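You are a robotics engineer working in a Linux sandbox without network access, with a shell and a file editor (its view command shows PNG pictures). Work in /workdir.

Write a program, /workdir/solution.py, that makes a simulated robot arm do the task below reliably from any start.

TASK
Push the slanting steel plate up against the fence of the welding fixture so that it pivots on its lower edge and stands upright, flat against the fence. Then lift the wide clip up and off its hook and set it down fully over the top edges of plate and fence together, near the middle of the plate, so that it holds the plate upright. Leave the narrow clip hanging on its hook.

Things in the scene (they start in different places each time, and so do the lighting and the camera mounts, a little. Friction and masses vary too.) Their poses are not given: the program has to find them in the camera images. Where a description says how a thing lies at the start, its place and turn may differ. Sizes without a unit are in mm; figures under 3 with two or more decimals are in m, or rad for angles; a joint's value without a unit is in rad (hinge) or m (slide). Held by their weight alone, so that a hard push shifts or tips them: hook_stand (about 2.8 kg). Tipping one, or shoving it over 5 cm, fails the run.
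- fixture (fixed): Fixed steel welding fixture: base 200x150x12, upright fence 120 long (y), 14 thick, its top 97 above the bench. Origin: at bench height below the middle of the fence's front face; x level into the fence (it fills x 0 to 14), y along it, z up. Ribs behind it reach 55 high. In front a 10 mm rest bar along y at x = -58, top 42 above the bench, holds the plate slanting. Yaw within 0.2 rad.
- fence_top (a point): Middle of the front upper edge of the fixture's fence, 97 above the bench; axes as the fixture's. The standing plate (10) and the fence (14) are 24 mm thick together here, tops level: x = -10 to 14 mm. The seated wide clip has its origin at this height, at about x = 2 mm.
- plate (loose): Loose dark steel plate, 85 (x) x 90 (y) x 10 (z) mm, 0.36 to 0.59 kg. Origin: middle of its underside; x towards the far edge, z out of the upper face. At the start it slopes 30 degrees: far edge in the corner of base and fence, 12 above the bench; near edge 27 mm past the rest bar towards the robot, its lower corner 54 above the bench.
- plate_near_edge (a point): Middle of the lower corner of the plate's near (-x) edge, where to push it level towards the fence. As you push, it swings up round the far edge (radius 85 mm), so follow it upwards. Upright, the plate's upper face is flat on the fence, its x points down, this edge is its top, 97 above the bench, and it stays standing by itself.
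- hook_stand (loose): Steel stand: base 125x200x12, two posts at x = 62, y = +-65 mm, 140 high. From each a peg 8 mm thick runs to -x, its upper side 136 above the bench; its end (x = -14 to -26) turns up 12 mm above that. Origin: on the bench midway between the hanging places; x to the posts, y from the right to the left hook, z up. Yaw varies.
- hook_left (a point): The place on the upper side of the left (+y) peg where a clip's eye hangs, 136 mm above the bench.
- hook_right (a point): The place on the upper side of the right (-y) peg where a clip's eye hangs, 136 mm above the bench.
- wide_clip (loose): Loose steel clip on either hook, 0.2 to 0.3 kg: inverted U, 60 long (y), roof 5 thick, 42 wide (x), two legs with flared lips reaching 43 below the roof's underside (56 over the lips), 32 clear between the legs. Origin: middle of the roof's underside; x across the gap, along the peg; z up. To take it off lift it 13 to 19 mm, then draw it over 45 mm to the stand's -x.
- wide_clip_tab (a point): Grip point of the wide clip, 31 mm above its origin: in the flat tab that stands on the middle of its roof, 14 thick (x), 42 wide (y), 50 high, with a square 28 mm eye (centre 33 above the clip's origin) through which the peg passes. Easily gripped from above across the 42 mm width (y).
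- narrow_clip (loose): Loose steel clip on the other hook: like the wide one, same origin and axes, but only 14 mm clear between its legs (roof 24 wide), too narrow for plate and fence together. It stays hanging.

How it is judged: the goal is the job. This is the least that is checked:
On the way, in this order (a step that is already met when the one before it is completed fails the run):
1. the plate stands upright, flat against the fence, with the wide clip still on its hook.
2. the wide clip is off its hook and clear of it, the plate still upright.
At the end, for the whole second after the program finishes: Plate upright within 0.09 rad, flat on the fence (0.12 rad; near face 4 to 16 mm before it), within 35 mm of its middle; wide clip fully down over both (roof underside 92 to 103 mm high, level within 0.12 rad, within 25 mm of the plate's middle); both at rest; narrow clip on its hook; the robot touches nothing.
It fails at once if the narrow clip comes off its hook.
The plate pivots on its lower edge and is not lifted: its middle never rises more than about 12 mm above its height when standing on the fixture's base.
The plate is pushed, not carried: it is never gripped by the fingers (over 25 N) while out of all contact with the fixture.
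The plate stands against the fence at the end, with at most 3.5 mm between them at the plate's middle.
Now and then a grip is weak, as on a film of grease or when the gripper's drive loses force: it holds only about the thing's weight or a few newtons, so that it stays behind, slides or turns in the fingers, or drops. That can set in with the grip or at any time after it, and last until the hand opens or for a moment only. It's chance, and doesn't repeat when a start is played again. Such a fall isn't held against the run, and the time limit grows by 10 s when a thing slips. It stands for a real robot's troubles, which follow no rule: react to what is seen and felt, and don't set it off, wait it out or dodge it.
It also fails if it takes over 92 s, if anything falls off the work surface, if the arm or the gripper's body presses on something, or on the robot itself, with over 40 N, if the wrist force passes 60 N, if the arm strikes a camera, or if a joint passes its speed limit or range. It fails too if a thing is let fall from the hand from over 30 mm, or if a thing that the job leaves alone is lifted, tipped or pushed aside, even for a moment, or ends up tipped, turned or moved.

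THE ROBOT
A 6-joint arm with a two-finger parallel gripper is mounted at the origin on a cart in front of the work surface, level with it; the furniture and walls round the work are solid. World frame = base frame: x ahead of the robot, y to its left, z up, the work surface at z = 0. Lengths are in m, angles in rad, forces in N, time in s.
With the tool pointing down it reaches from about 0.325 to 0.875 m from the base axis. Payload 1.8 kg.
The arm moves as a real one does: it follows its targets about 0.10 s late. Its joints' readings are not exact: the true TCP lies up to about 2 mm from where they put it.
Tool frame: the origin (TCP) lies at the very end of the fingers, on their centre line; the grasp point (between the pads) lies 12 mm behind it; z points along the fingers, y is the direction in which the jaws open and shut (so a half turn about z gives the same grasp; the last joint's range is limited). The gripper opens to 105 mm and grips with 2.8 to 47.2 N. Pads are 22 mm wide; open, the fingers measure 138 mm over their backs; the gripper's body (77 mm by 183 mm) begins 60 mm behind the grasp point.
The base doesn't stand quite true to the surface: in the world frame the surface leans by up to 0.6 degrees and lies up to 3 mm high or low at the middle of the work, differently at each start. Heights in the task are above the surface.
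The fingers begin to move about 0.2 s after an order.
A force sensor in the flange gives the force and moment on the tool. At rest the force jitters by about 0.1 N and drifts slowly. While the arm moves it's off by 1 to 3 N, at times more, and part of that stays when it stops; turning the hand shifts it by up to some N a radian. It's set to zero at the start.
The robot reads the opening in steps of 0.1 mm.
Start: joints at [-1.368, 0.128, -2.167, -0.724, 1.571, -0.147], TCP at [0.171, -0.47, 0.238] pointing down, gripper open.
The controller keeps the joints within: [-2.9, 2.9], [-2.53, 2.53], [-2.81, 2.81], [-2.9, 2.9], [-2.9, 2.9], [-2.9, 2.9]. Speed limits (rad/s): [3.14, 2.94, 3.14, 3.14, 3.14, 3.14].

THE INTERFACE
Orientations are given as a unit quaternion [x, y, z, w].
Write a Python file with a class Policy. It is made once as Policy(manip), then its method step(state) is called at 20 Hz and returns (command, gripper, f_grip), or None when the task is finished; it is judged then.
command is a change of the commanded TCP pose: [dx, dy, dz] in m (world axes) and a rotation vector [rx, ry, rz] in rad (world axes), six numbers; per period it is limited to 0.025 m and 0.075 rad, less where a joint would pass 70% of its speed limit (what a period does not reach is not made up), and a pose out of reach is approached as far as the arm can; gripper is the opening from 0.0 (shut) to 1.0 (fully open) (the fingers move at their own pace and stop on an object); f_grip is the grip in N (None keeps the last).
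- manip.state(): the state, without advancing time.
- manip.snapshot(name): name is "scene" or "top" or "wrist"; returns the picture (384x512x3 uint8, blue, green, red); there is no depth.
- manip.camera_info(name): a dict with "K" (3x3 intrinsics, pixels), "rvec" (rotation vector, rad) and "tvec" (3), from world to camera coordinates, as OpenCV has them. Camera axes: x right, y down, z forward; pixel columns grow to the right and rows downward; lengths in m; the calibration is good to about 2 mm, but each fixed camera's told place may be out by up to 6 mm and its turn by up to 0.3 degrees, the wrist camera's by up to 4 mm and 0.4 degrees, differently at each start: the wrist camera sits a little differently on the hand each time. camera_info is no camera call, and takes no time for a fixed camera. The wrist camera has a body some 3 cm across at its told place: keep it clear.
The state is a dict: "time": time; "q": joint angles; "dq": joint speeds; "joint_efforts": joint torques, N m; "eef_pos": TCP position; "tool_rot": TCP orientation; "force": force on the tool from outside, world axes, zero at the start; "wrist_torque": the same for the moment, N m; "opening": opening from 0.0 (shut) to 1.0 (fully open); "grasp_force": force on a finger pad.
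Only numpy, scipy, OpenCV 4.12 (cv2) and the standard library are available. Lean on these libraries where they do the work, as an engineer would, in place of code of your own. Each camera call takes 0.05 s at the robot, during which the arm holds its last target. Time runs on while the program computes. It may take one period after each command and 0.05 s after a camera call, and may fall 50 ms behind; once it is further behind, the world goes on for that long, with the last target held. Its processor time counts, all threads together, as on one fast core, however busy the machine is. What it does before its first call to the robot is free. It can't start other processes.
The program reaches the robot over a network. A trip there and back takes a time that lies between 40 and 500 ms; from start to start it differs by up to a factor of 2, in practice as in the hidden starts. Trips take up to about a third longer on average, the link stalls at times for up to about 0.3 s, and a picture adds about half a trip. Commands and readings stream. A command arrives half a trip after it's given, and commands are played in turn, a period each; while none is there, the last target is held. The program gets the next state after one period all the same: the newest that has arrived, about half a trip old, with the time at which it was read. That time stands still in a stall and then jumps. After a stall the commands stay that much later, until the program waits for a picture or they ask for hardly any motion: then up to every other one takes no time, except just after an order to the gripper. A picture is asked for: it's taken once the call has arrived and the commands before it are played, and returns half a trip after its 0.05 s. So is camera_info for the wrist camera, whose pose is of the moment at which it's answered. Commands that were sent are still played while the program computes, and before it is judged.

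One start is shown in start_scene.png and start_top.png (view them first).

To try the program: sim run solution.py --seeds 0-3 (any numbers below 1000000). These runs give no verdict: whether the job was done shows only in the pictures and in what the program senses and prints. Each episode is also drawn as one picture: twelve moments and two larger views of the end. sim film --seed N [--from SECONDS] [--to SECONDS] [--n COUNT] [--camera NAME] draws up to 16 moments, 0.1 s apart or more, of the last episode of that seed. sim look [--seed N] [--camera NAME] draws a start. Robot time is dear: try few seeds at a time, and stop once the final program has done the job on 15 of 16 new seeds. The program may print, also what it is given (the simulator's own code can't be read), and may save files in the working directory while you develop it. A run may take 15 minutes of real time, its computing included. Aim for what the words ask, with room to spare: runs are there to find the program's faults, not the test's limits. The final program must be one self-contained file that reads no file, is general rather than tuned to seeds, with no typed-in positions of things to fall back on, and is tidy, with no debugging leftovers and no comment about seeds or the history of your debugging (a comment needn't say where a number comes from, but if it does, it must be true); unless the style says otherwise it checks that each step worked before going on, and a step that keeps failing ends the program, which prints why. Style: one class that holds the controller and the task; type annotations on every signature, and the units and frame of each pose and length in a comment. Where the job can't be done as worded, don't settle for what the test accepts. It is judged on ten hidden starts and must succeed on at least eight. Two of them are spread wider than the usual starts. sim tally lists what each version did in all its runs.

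View /workdir/start_scene.png

View /workdir/start_top.png

```bash
cd /workdir; ls -la; sim --help; sim run --help; sim look --help; sim film --help; nproc; python3 -V
```

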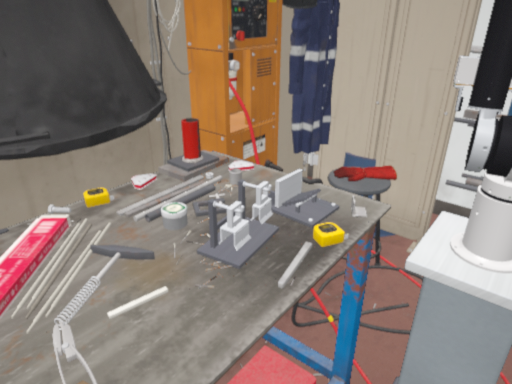

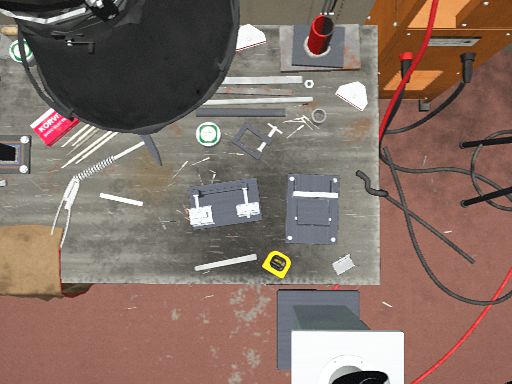

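```text
total 608
drwxr-xr-x  3 agent agent   4096 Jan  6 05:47 .
drwxr-xr-x 23 root  root    4096 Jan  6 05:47 ..
drwxr-xr-x  2 agent agent   4096 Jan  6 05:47 pics
-rw-r--r--  1 agent agent 257632 Jan  1  1970 start_scene.png
-rw-r--r--  1 agent agent 350208 Jan  1  1970 start_top.png
usage: sim [-h] {run,look,film,tally} ...

positional arguments:
  {run,look,film,tally}

options:
  -h, --help            show this help message and exit
usage: sim run [-h] [--seeds SEEDS] [--film] program

positional arguments:
  program

options:
  -h, --help     show this help message and exit
  --seeds SEEDS
  --film
usage: sim look [-h] [--seed SEED] [--camera CAMERA]

options:
  -h, --help       show this help message and exit
  --seed SEED
  --camera CAMERA
usage: sim film [-h] [--seed SEED] [--from START] [--to STOP] [--n N]
                [--camera CAMERA]

options:
  -h, --help       show this help message and exit
  --seed SEED
  --from START
  --to STOP
  --n N
  --camera CAMERA
4
Python 3.13.15
```

```bash
cd /workdir; mkdir -p d; cat > p0.py <<'E'
import numpy as np, cv2, pickle, time, os
class Policy:
    def __init__(s,m):
        s.m=m
    def step(s,st):
        print(st)
        d={}
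        for c in ['top','scene','wrist']:
            d[c]=(s.m.snapshot(c),s.m.camera_info(c)); 
            i=d[c][1]; R=cv2.Rodrigues(np.array(i['rvec']))[0]
            print(c,i['K'],-R.T@np.array(i['tvec']),R.T.round(3),s.m.state()['time'])
        d['st']=st
        n=len([f for f in os.listdir('/workdir/d') if f.startswith('s')])
        pickle.dump(d,open('/workdir/d/s%d.pkl'%(time.time()*1000%1e9),'wb'))
        return None
E
time sim run p0.py --seeds 0-1; ls d pics; for s in 2 3 4 5 6 7 8 9; do sim look --seed $s --camera top; done
```

```text
seed 0: ran (2.7 s)
  peaks (forces smoothed over 0.04 s; joint_speed as a share of its limit): {'wrist_N': 0.01, 'joint_speed': 0.0}
  printed:
    {'time': 0.0, 'q': array([-1.36770001,  0.12880102, -2.16789334, -0.72374086,  1.57080203,
           -0.14670449]), 'dq': array([ 0.00109795, -0.00075743, -0.0027744 , -0.00123984, -0.00215975,
            0.00028514]), 'joint_efforts': array([-1.13104236e-02, -2.52725769e+01,  1.27484541e+01, -3.33972786e+00,
           -1.25430462e-02,  1.80503328e-02]), 'eef_pos': array([ 0.1712506 , -0.46915328,  0.23758505]), 'tool_rot': array([ 8.19362288e-01, -5.73275045e-01, -7.81917668e-04, -7.42943797e-04]), 'force': array([0., 0., 0.]), 'wrist_torque': array([-7.54273278e-05, -1.06128660e-03,  6.41983301e-04]), 'grasp_force': 0.0, 'opening': 0.9994305239179956}
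    top [[509.24458168   0.         258.12353323]
     [  0.         509.24458168 192.4615849 ]
     [  0.           0.           1.        ]] [0.4565983  0.27282952 1.47927714] [[ 0.003 -0.998  0.056]
     [-1.    -0.002  0.004]
     [-0.004 -0.056 -0.998]] 0.2667
    scene [[385.14772216   0.         263.7517426 ]
     [  0.         385.14772216 191.04497362]
     [  0.           0.           1.        ]] [-0.0470371   0.98823593  0.52667797] [[-0.811 -0.224  0.54 ]
     [-0.584  0.354 -0.731]
     [-0.027 -0.908 -0.418]] 0.6917
    wrist [[341.64719995   0.         260.40458279]
     [  0.         341.64719995 189.31765341]
     [  0.           0.           1.        ]] [ 0.17609989 -0.53627056  0.3917142 ] [[-0.94  -0.332 -0.083]
     [-0.342  0.911  0.229]
     [-0.001  0.244 -0.97 ]] 1.2917
seed 1: ran (2.35 s)
  peaks (forces smoothed over 0.04 s; joint_speed as a share of its limit): {'wrist_N': 0.01, 'joint_speed': 0.0}
  printed:
    {'time': 0.0, 'q': array([-1.36770424,  0.128807  , -2.16789367, -0.72374312,  1.5707987 ,
           -0.14669881]), 'dq': array([-0.00046525,  0.00043257, -0.00197708,  0.00038552,  0.00249219,
            0.00207303]), 'joint_efforts': array([  0.18015026, -25.47091648,  19.27813342,  -3.32947934,
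             0.04541099,   0.0423876 ]), 'eef_pos': array([ 0.17124793, -0.46915426,  0.23758241]), 'tool_rot': array([ 8.19359444e-01, -5.73279106e-01, -7.84528489e-04, -7.43122366e-04]), 'force': array([0., 0., 0.]), 'wrist_torque': array([0.01230092, 0.00820014, 0.00463512]), 'grasp_force': 0.0, 'opening': 0.9994305239179956}
    top [[509.24458168   0.         258.12353323]
     [  0.         509.24458168 192.4615849 ]
     [  0.           0.           1.        ]] [0.46830861 0.27117863 1.47240518] [[-0.019 -1.     0.025]
     [-1.     0.019 -0.007]
     [ 0.006 -0.025 -1.   ]] 0.2167
    scene [[385.14772216   0.         263.7517426 ]
     [  0.         385.14772216 191.04497362]
     [  0.           0.           1.        ]] [-0.02661374  1.00982777  0.52656166] [[-0.787 -0.262  0.559]
     [-0.617  0.331 -0.714]
     [ 0.002 -0.906 -0.422]] 0.5
    wrist [[341.64719995   0.         260.40458279]
     [  0.         341.64719995 189.31765341]
     [  0.           0.           1.        ]] [ 0.17609527 -0.53627325  0.39171165] [[-0.94  -0.332 -0.083]
     [-0.342  0.911  0.229]
     [-0.001  0.244 -0.97 ]] 0.9667
2 run
d:
s215007114.pkl
s215007750.pkl

pics:
picture: /workdir/pics/look_1.png
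picture: /workdir/pics/look_2.png
picture: /workdir/pics/look_3.png
picture: /workdir/pics/look_4.png
picture: /workdir/pics/look_5.png
picture: /workdir/pics/look_6.png
picture: /workdir/pics/look_7.png
picture: /workdir/pics/look_8.png

real	0m10.060s
user	0m0.041s
sys	0m0.008s
```

```bash
cd /workdir; ls pics; python3 -c "
import cv2,numpy as np
im=[cv2.imread(f'pics/look_{i}.png') for i in range(1,9)]
print(im[0].shape)
im=[cv2.resize(i,(512,384)) for i in im]
cv2.imwrite('m.png',np.vstack([np.hstack(im[:3]),np.hstack(im[3:6]),np.hstack(im[6:]+im[:1])]))"
```

View /workdir/m.png

```text
look_1.png
look_2.png
look_3.png
look_4.png
look_5.png
look_6.png
look_7.png
look_8.png
(384, 512, 3)
```

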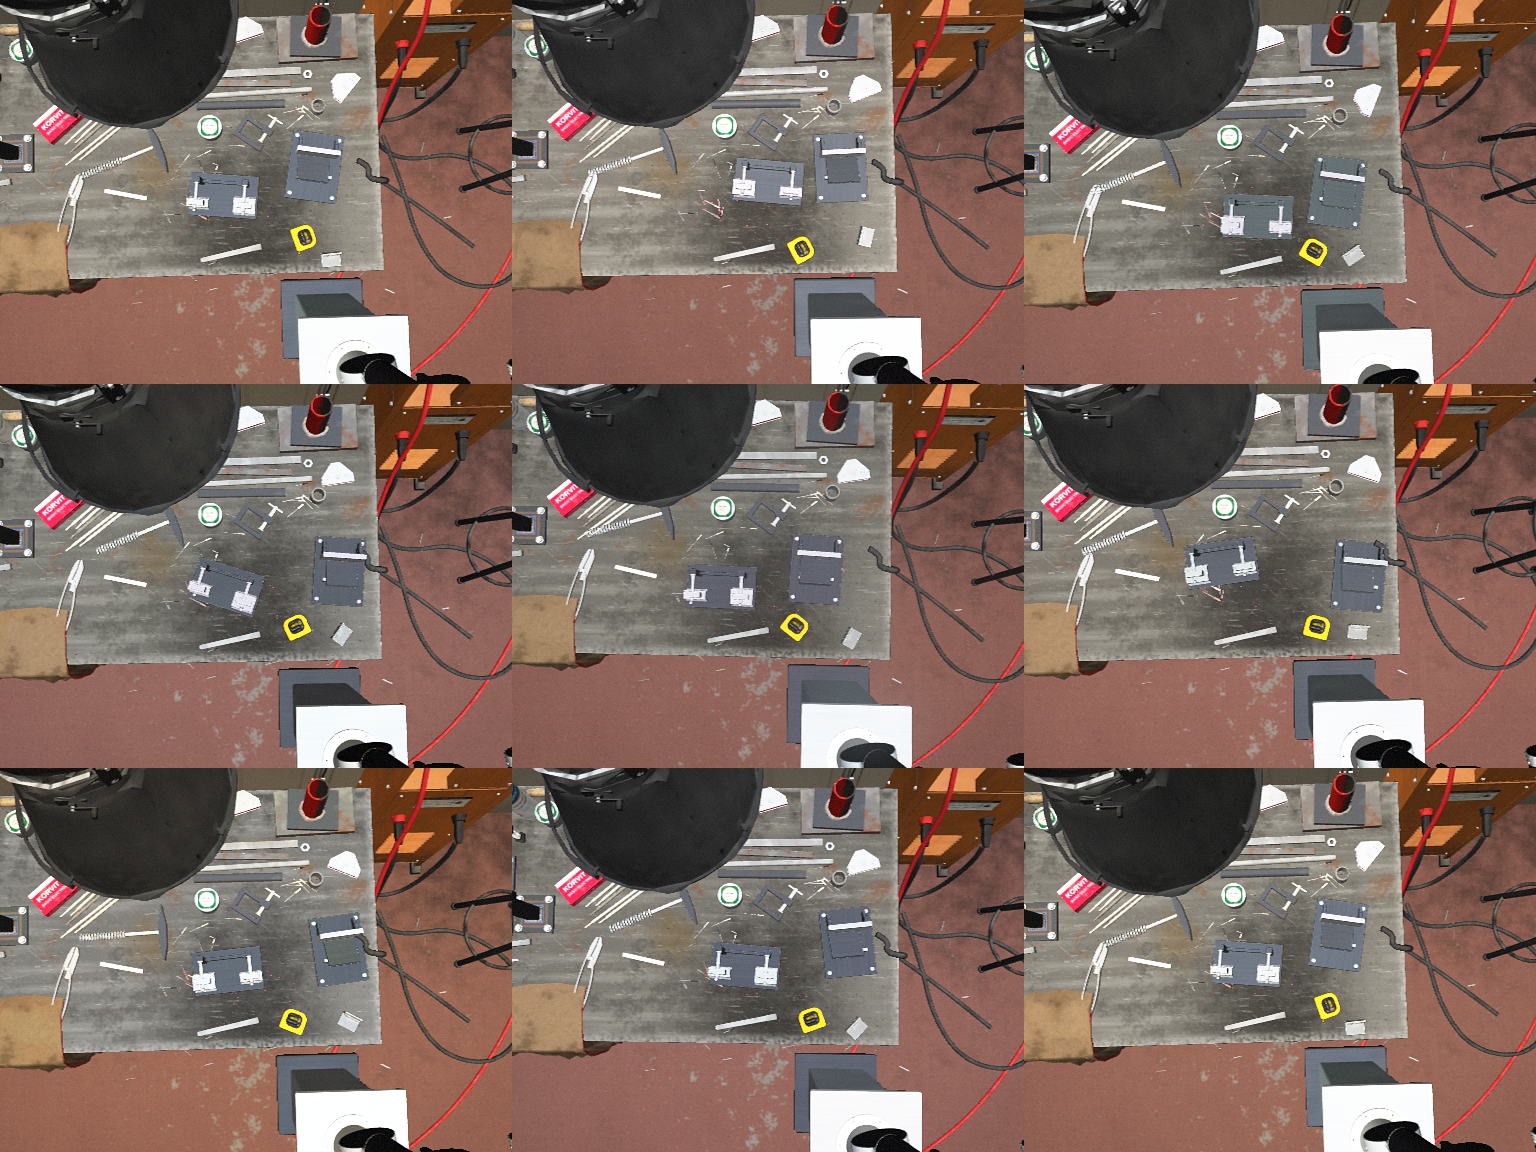

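```bash
cd /workdir; cat > a.py <<'E'
import cv2,numpy as np,pickle,glob
from scipy.spatial.transform import Rotation as Ro
o=[]
for f in sorted(glob.glob('d/s*.pkl')):
    d=pickle.load(open(f,'rb')); im,i=d['top']
    xs=np.arange(0.8,0.2,-.001); ys=np.arange(.6,-.1,-.001)
    X,Y=np.meshgrid(xs,ys,indexing='ij'); P=np.stack([X,Y,0*X+.012],-1).reshape(-1,3)
    uv=cv2.projectPoints(P,np.array(i['rvec']),np.array(i['tvec']),np.array(i['K']),None)[0].reshape(*X.shape,2).astype('f')
    o.append(cv2.remap(im,uv,None,cv2.INTER_CUBIC))
    i=d['wrist'][1]; print(i.keys()); R=cv2.Rodrigues(np.array(i['rvec']))[0]; c=-R.T@i['tvec']; T=Ro.from_quat(d['st']['tool_rot']).as_matrix()
    print(T.round(3),T.T@(c-d['st']['eef_pos']),(T.T@R.T).round(4))
cv2.imwrite('m.png',np.vstack([np.hstack(o),cv2.resize(np.hstack([d['wrist'][0],d['scene'][0]]),(o[0].shape[1]*2,525))]))
E
python3 a.py
```

View /workdir/m.png

```text
dict_keys(['K', 'rvec', 'tvec'])
[[ 0.343 -0.939 -0.   ]
 [-0.939 -0.343  0.002]
 [-0.002 -0.    -1.   ]] [ 0.06438612  0.01839889 -0.15427309] [[-1.000e-03 -9.703e-01 -2.417e-01]
 [ 1.000e+00 -9.000e-04 -7.000e-04]
 [ 4.000e-04 -2.417e-01  9.703e-01]]
dict_keys(['K', 'rvec', 'tvec'])
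[[ 0.343 -0.939 -0.   ]
 [-0.939 -0.343  0.002]
 [-0.002 -0.    -1.   ]] [ 0.06438569  0.0183967  -0.15427276] [[-1.000e-03 -9.703e-01 -2.417e-01]
 [ 1.000e+00 -9.000e-04 -7.000e-04]
 [ 4.000e-04 -2.417e-01  9.703e-01]]
```

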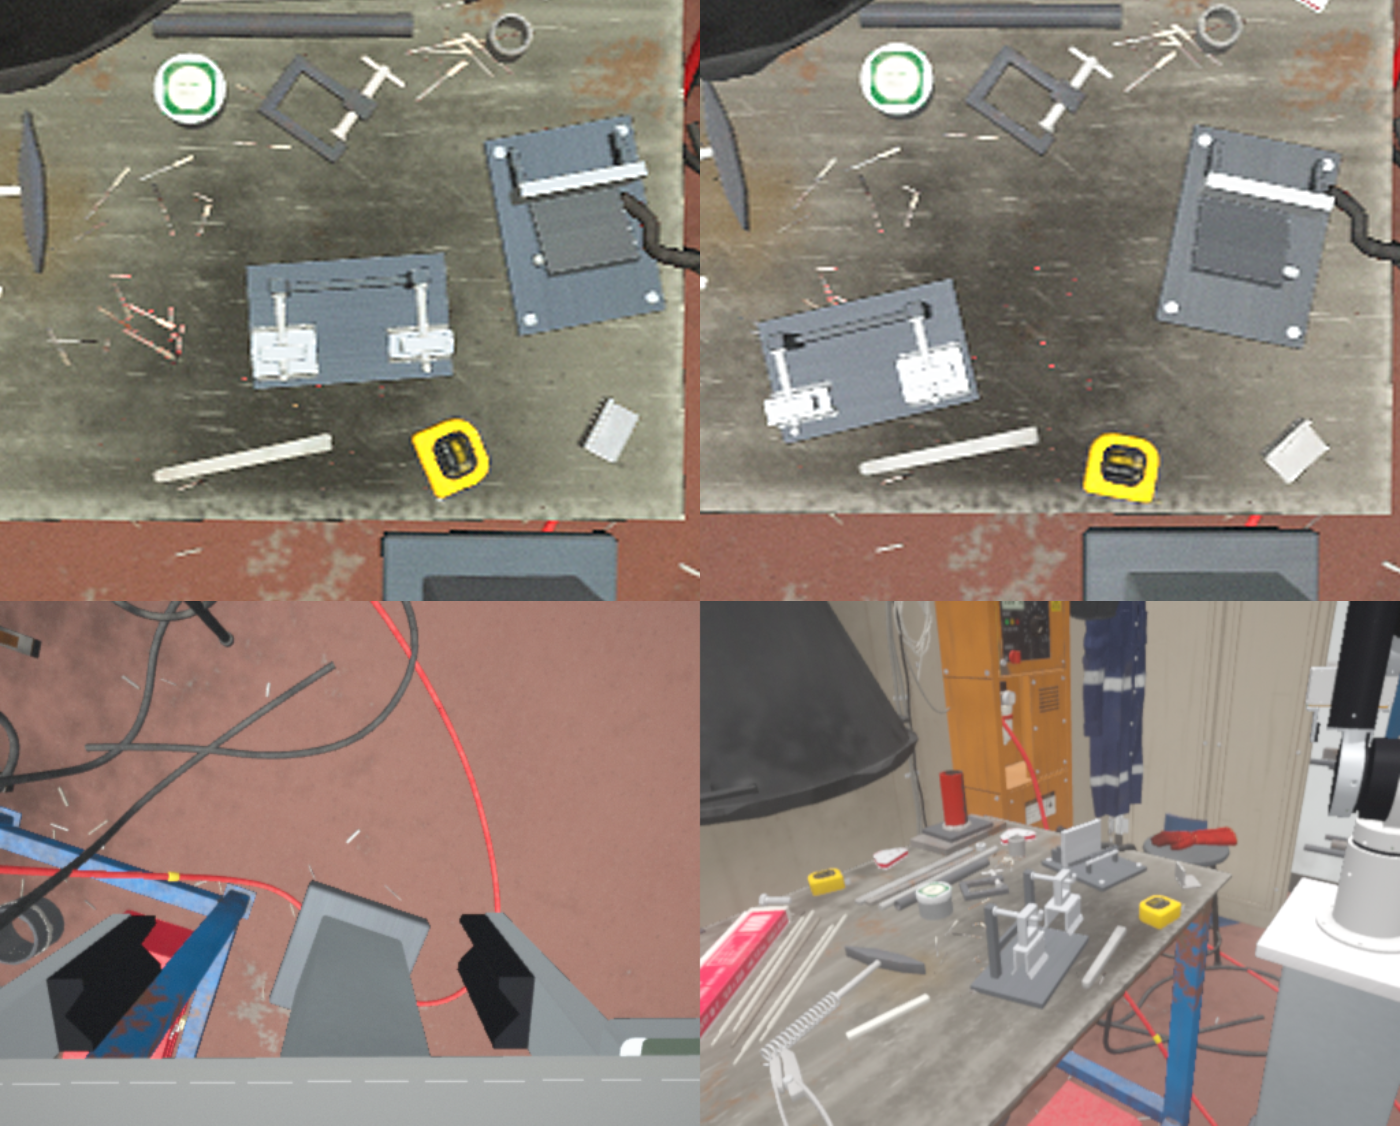

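```bash
cd /workdir; cat > coarse.py <<'E'
import numpy as np, cv2
CELL=0.003
def rect(im,i,z):
    X,Y=np.meshgrid(np.arange(0.2,0.9,CELL),np.arange(-.3,.75,CELL),indexing='ij')
    R=cv2.Rodrigues(np.array(i['rvec']))[0]
    p=(np.stack([X,Y,0*X+z],-1)@R.T+np.array(i['tvec']))@np.array(i['K']).T
    return cv2.remap(im,(p[...,:2]/p[...,2:]).astype('f'),None,cv2.INTER_LINEAR,borderMode=cv2.BORDER_REPLICATE)
def find(im,i,base,bright):
    g=cv2.GaussianBlur(np.log(im.astype('f')+10),(0,0),.8)
    f=rect(g,i,.012); gx,gy=np.gradient(f,axis=(0,1))
    gray=cv2.GaussianBlur(im.min(2).astype('f'),(0,0),.8)
    W={z:np.clip((rect(gray,i,z)-130)/70,0,1) for z in {b[2] for b in bright}}
    m=50; H,Wd=gx.shape[:2]
    def sh(a,p):
        u,v=np.round(p/CELL).astype(int); return a[m+u:H-m+u,m+v:Wd-m+v]
    best=(-1,)
    x0,x1,h=base
    for yaw in np.arange(-.8,.81,.04):
        c,s=np.cos(yaw),np.sin(yaw);R=np.array([[c,-s],[s,c]])
        ex=np.minimum(np.abs(c*gx+s*gy).max(2)/.08,1);ey=np.minimum(np.abs(-s*gx+c*gy).max(2)/.08,1)
        d=ex-ey
        S=sum(sh(d,R@[x,y]) for x in (x0,x1) for y in np.linspace(-h,h,14)[1:-1])-sum(sh(d,R@[x,y]) for y in (-h,h) for x in np.linspace(x0,x1,14)[1:-1])
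        S=S/48+.6*sum(sh(W[b[2]],R@b[:2]) for b in bright)/len(bright)
        k=np.unravel_index(S.argmax(),S.shape)
        if S[k]>best[0]: best=(S[k],.2+(k[0]+m)*CELL,-.3+(k[1]+m)*CELL,yaw)
    return best
FX=((-.1,.1,.075),[(.047,y,.097) for y in np.linspace(-.055,.055,8)]+[(x,y,.016) for x in(-.086,.086) for y in (-.062,.062)])
ST=((-.0625,.0625,.1),[(x,y,.136) for x in(-.01,.01,.03) for y in (-.065,.065)]+[(-.02,y,.1) for y in (-.085,-.045,.045,.085)])
if __name__=='__main__':
    import glob,pickle,time
    for f in sorted(glob.glob('d/s*.pkl')):
        im,i=pickle.load(open(f,'rb'))['top'];t=time.time()
        print(np.round(find(im,i,*FX),3),np.round(find(im,i,*ST),3),time.time()-t)
E
python3 coarse.py
cat > hood.py <<'E'
import cv2,numpy as np,pickle,glob
d=pickle.load(open(sorted(glob.glob('d/s*.pkl'))[0],'rb'))
cv2.imwrite('m.png',cv2.resize(np.hstack([d['top'][0],d['scene'][0]]),None,fx=2,fy=2,interpolation=cv2.INTER_CUBIC))
E
python3 hood.py
```

View /workdir/m.png

```text
[1.053 0.572 0.024 0.16 ] [1.162 0.476 0.249 0.08 ] 1.0147068500518799
[ 1.071  0.56   0.051 -0.2  ] [1.145 0.437 0.435 0.2  ] 0.9812829494476318
```

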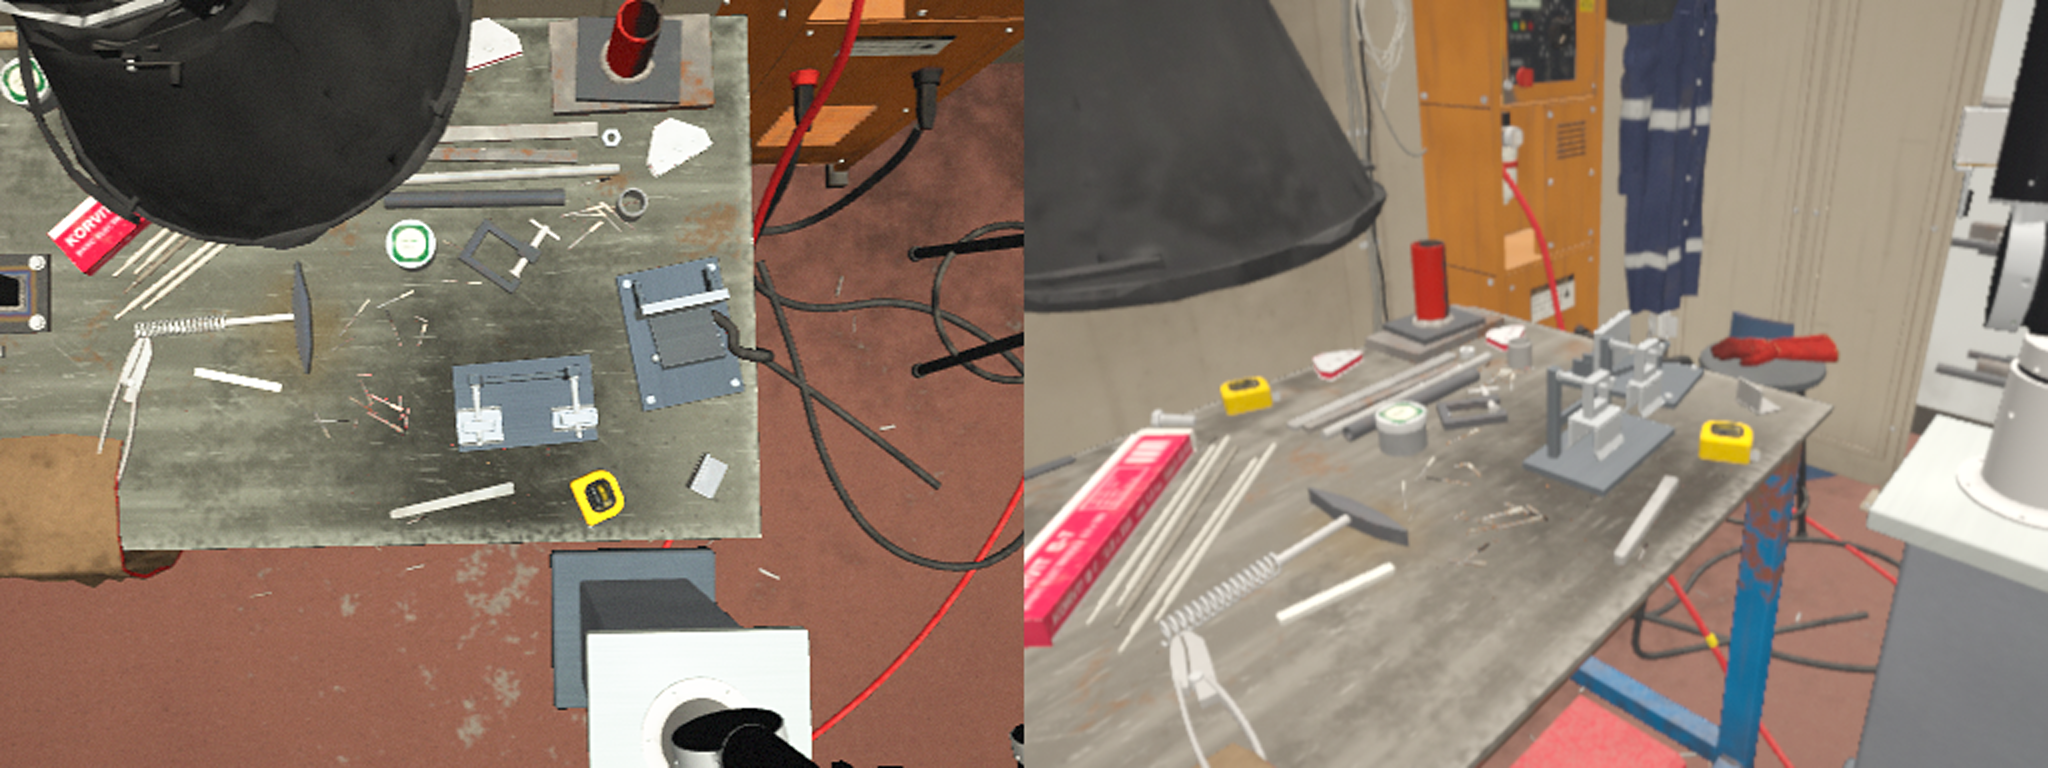

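```bash
cd /workdir; sed '/^if __name__/,$d' coarse.py > p1.py; cat >> p1.py <<'E'
import pickle,time
from scipy.spatial.transform import Rotation as Ro
DOWN=Ro.from_rotvec([np.pi,0,0])
class Policy:
    def __init__(s,m):
        s.m=m; s.g=s.run(); s.op=1.; s.V=[]
    def step(s,st):
        s.st=st; return next(s.g,None)
    def move(s,p,R,v=.3):
        d=p-s.p; r=(R*s.R.inv()).as_rotvec()
        n=int(max(np.linalg.norm(d)/v,np.linalg.norm(r)/.8,.4)*20)+1
        for f in np.diff((1-np.cos(np.linspace(0,np.pi,n+1)))/2): yield np.r_[d*f,r*f],s.op,20
        s.p,s.R=p,R
        for _ in range(10): yield np.zeros(6),s.op,20
        print('err',(s.st['eef_pos']-p).round(4),s.st['q'].round(2),s.st['force'].round(1),s.st['time'])
    def look(s,t,yaw,pitch,roll,d):
        R=Ro.from_euler('ZYX',[yaw,pitch,roll])*DOWN
        yield from s.move(np.array(t)-R.apply(np.array([.064,.018,-.154])+d*np.array([-.13,0,.99])),R)
        s.snap()
    def snap(s): s.V.append((s.m.snapshot('wrist'),s.m.camera_info('wrist'),s.m.state()))
    def run(s):
        s.p=s.st['eef_pos'];s.R=Ro.from_quat(s.st['tool_rot'])
        im,i=s.m.snapshot('top'),s.m.camera_info('top')
        f=find(im,i,*FX);h=find(im,i,*ST)
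        yield from s.move(np.array([.42,-.25,.25]),Ro.from_euler('z',-.5)*DOWN)
        t=[f[1],f[2],.05]
        yield from s.look(t,f[3],0,0,.33)
        yield from s.look(t,f[3],-.6,0,.3)
        yield from s.look(t,f[3]+1.57,0.2,0,.3)
        t=[h[1]-.01,h[2],.09]
        yield from s.look(t,h[3],-.15,0,.3)
        yield from s.look(t,h[3],-.6,0,.28)
        yield from s.look(t,h[3]+1.57,-.5,0,.3)
        s.op=0
        for _ in range(40):
            yield np.zeros(6),s.op,20
            print(round(s.st['opening'],2),end=' ')
        s.snap()
        pickle.dump(dict(top=(im,i),V=s.V,f=f,h=h),open('/workdir/d/v%d.pkl'%(time.time()*1000%1e9),'wb'))
E
sim run p1.py --seeds 0-1; python3 -c "
import cv2,numpy as np,pickle,glob
for k,f in enumerate(sorted(glob.glob('d/v*'))):
  d=pickle.load(open(f,'rb'));im=[cv2.resize(v[0],None,fx=2,fy=2,interpolation=cv2.INTER_CUBIC) for v in d['V']];print(d['f'])
  cv2.imwrite(f'm{k}a.png',np.vstack([np.hstack(im[:2]),np.hstack([im[2],im[6]])]))
  cv2.imwrite(f'm{k}b.png',np.vstack([np.hstack(im[3:5]),np.hstack(im[5:7])]))"
```

View /workdir/m0a.png

View /workdir/m0b.png

```text
seed 0: ran (21.84 s, 0.66 s of it while the program computed)
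  peaks (forces smoothed over 0.04 s; joint_speed as a share of its limit): {'wrist_N': 1.69, 'joint_speed': 0.7}
  printed:
    err [-0.0008 -0.0006  0.0018] [-0.69  0.07 -2.18 -0.69  1.57 -0.19] [-5.8 -0.9 -0.3] 2.5917
    err [-0.0011  0.0001 -0.0005] [-0.    0.26 -2.05 -0.74  1.57  0.2 ] [-7.7 -2.5 -0.4] 4.2917
    err [ 0.0219 -0.0055  0.0131] [ 0.08  0.66 -2.57 -2.12  1.44  0.25] [-6.2 -3.1 -3.2] 6.2167
    err [ 0.0181 -0.0039  0.0133] [ 0.08  0.36 -1.93 -0.63  1.26 -1.27] [ -7.1 -13.8   2. ] 9.575
    err [ 0.0177 -0.0043  0.0119] [ 0.72  0.33 -1.91 -0.68  1.56  0.52] [-9.2 -5.2 -0.6] 12.2417
    err [ 0.0243 -0.0016  0.0156] [ 0.85  0.52 -2.3  -1.62  1.3   0.6 ] [-8.4 -4.7 -2.6] 14.0083
    err [ 0.0192 -0.0017  0.0147] [ 0.39  0.3  -2.14 -0.94  1.91 -1.37] [ -4.4 -14.5  -2. ] 17.1167
    1.0 1.0 1.0 1.0 1.0 1.0 1.0 1.0 0.98 0.91 0.85 0.76 0.65 0.57 0.49 0.38 0.31 0.23 0.13 0.04 0.01 0.01 0.0 0.0 0.0 0.0 0.0 0.0 0.0 0.0 0.0 0.0 0.0 0.0 0.0 0.0 0.0 0.0 0.0 0.0 
seed 1: ran (21.19 s, 0.7 s of it while the program computed)
  peaks (forces smoothed over 0.04 s; joint_speed as a share of its limit): {'wrist_N': 1.49, 'joint_speed': 0.7}
  printed:
    err [-0.0002 -0.0011  0.0022] [-0.69  0.07 -2.18 -0.69  1.57 -0.19] [ 1.7  3.6 -0.2] 2.5667
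    err [-0.0007 -0.     -0.0005] [-0.06  0.27 -2.05 -0.74  1.57 -0.22] [ 1.2  6.9 -0.4] 4.1667
    err [0.0217 0.0031 0.0146] [-0.15  0.65 -2.6  -2.13  1.71 -0.28] [-1.3  6.8  1.9] 5.9667
    err [0.0192 0.0013 0.0135] [ 0.04  0.38 -2.03 -0.87  1.24 -1.69] [-5.5  9.9 -1.7] 9.1833
    err [0.02   0.0021 0.0131] [ 0.4   0.15 -2.14 -0.74  1.56  0.32] [ 2.   6.4 -0.1] 12.2667
    err [0.0281 0.0031 0.0204] [ 0.5   0.4  -2.56 -1.76  1.41  0.39] [0.2 6.3 1.3] 13.8333
    err [0.0269 0.0042 0.0199] [ 0.05  0.17 -2.21 -0.8   1.87 -1.6 ] [-5.2  8.2  1.1] 16.8417
    1.0 1.0 1.0 1.0 1.0 1.0 1.0 0.98 0.94 0.86 0.74 0.67 0.58 0.49 0.4 0.31 0.22 0.11 0.04 0.02 0.01 0.0 0.0 0.0 0.0 0.0 0.0 0.0 0.0 0.0 0.0 0.0 0.0 0.0 0.0 0.0 0.0 0.0 0.0 0.0 
seed 0 drawn, picture: /workdir/pics/film_4_0.png
seed 1 drawn, picture: /workdir/pics/film_4_1.png
2 run
(np.float64(1.0527483122719499), np.float64(0.5720000000000001), np.float64(0.02400000000000002), np.float64(0.1600000000000008))
(np.float64(1.071198897943618), np.float64(0.56), np.float64(0.051000000000000045), np.float64(-0.1999999999999995))
```

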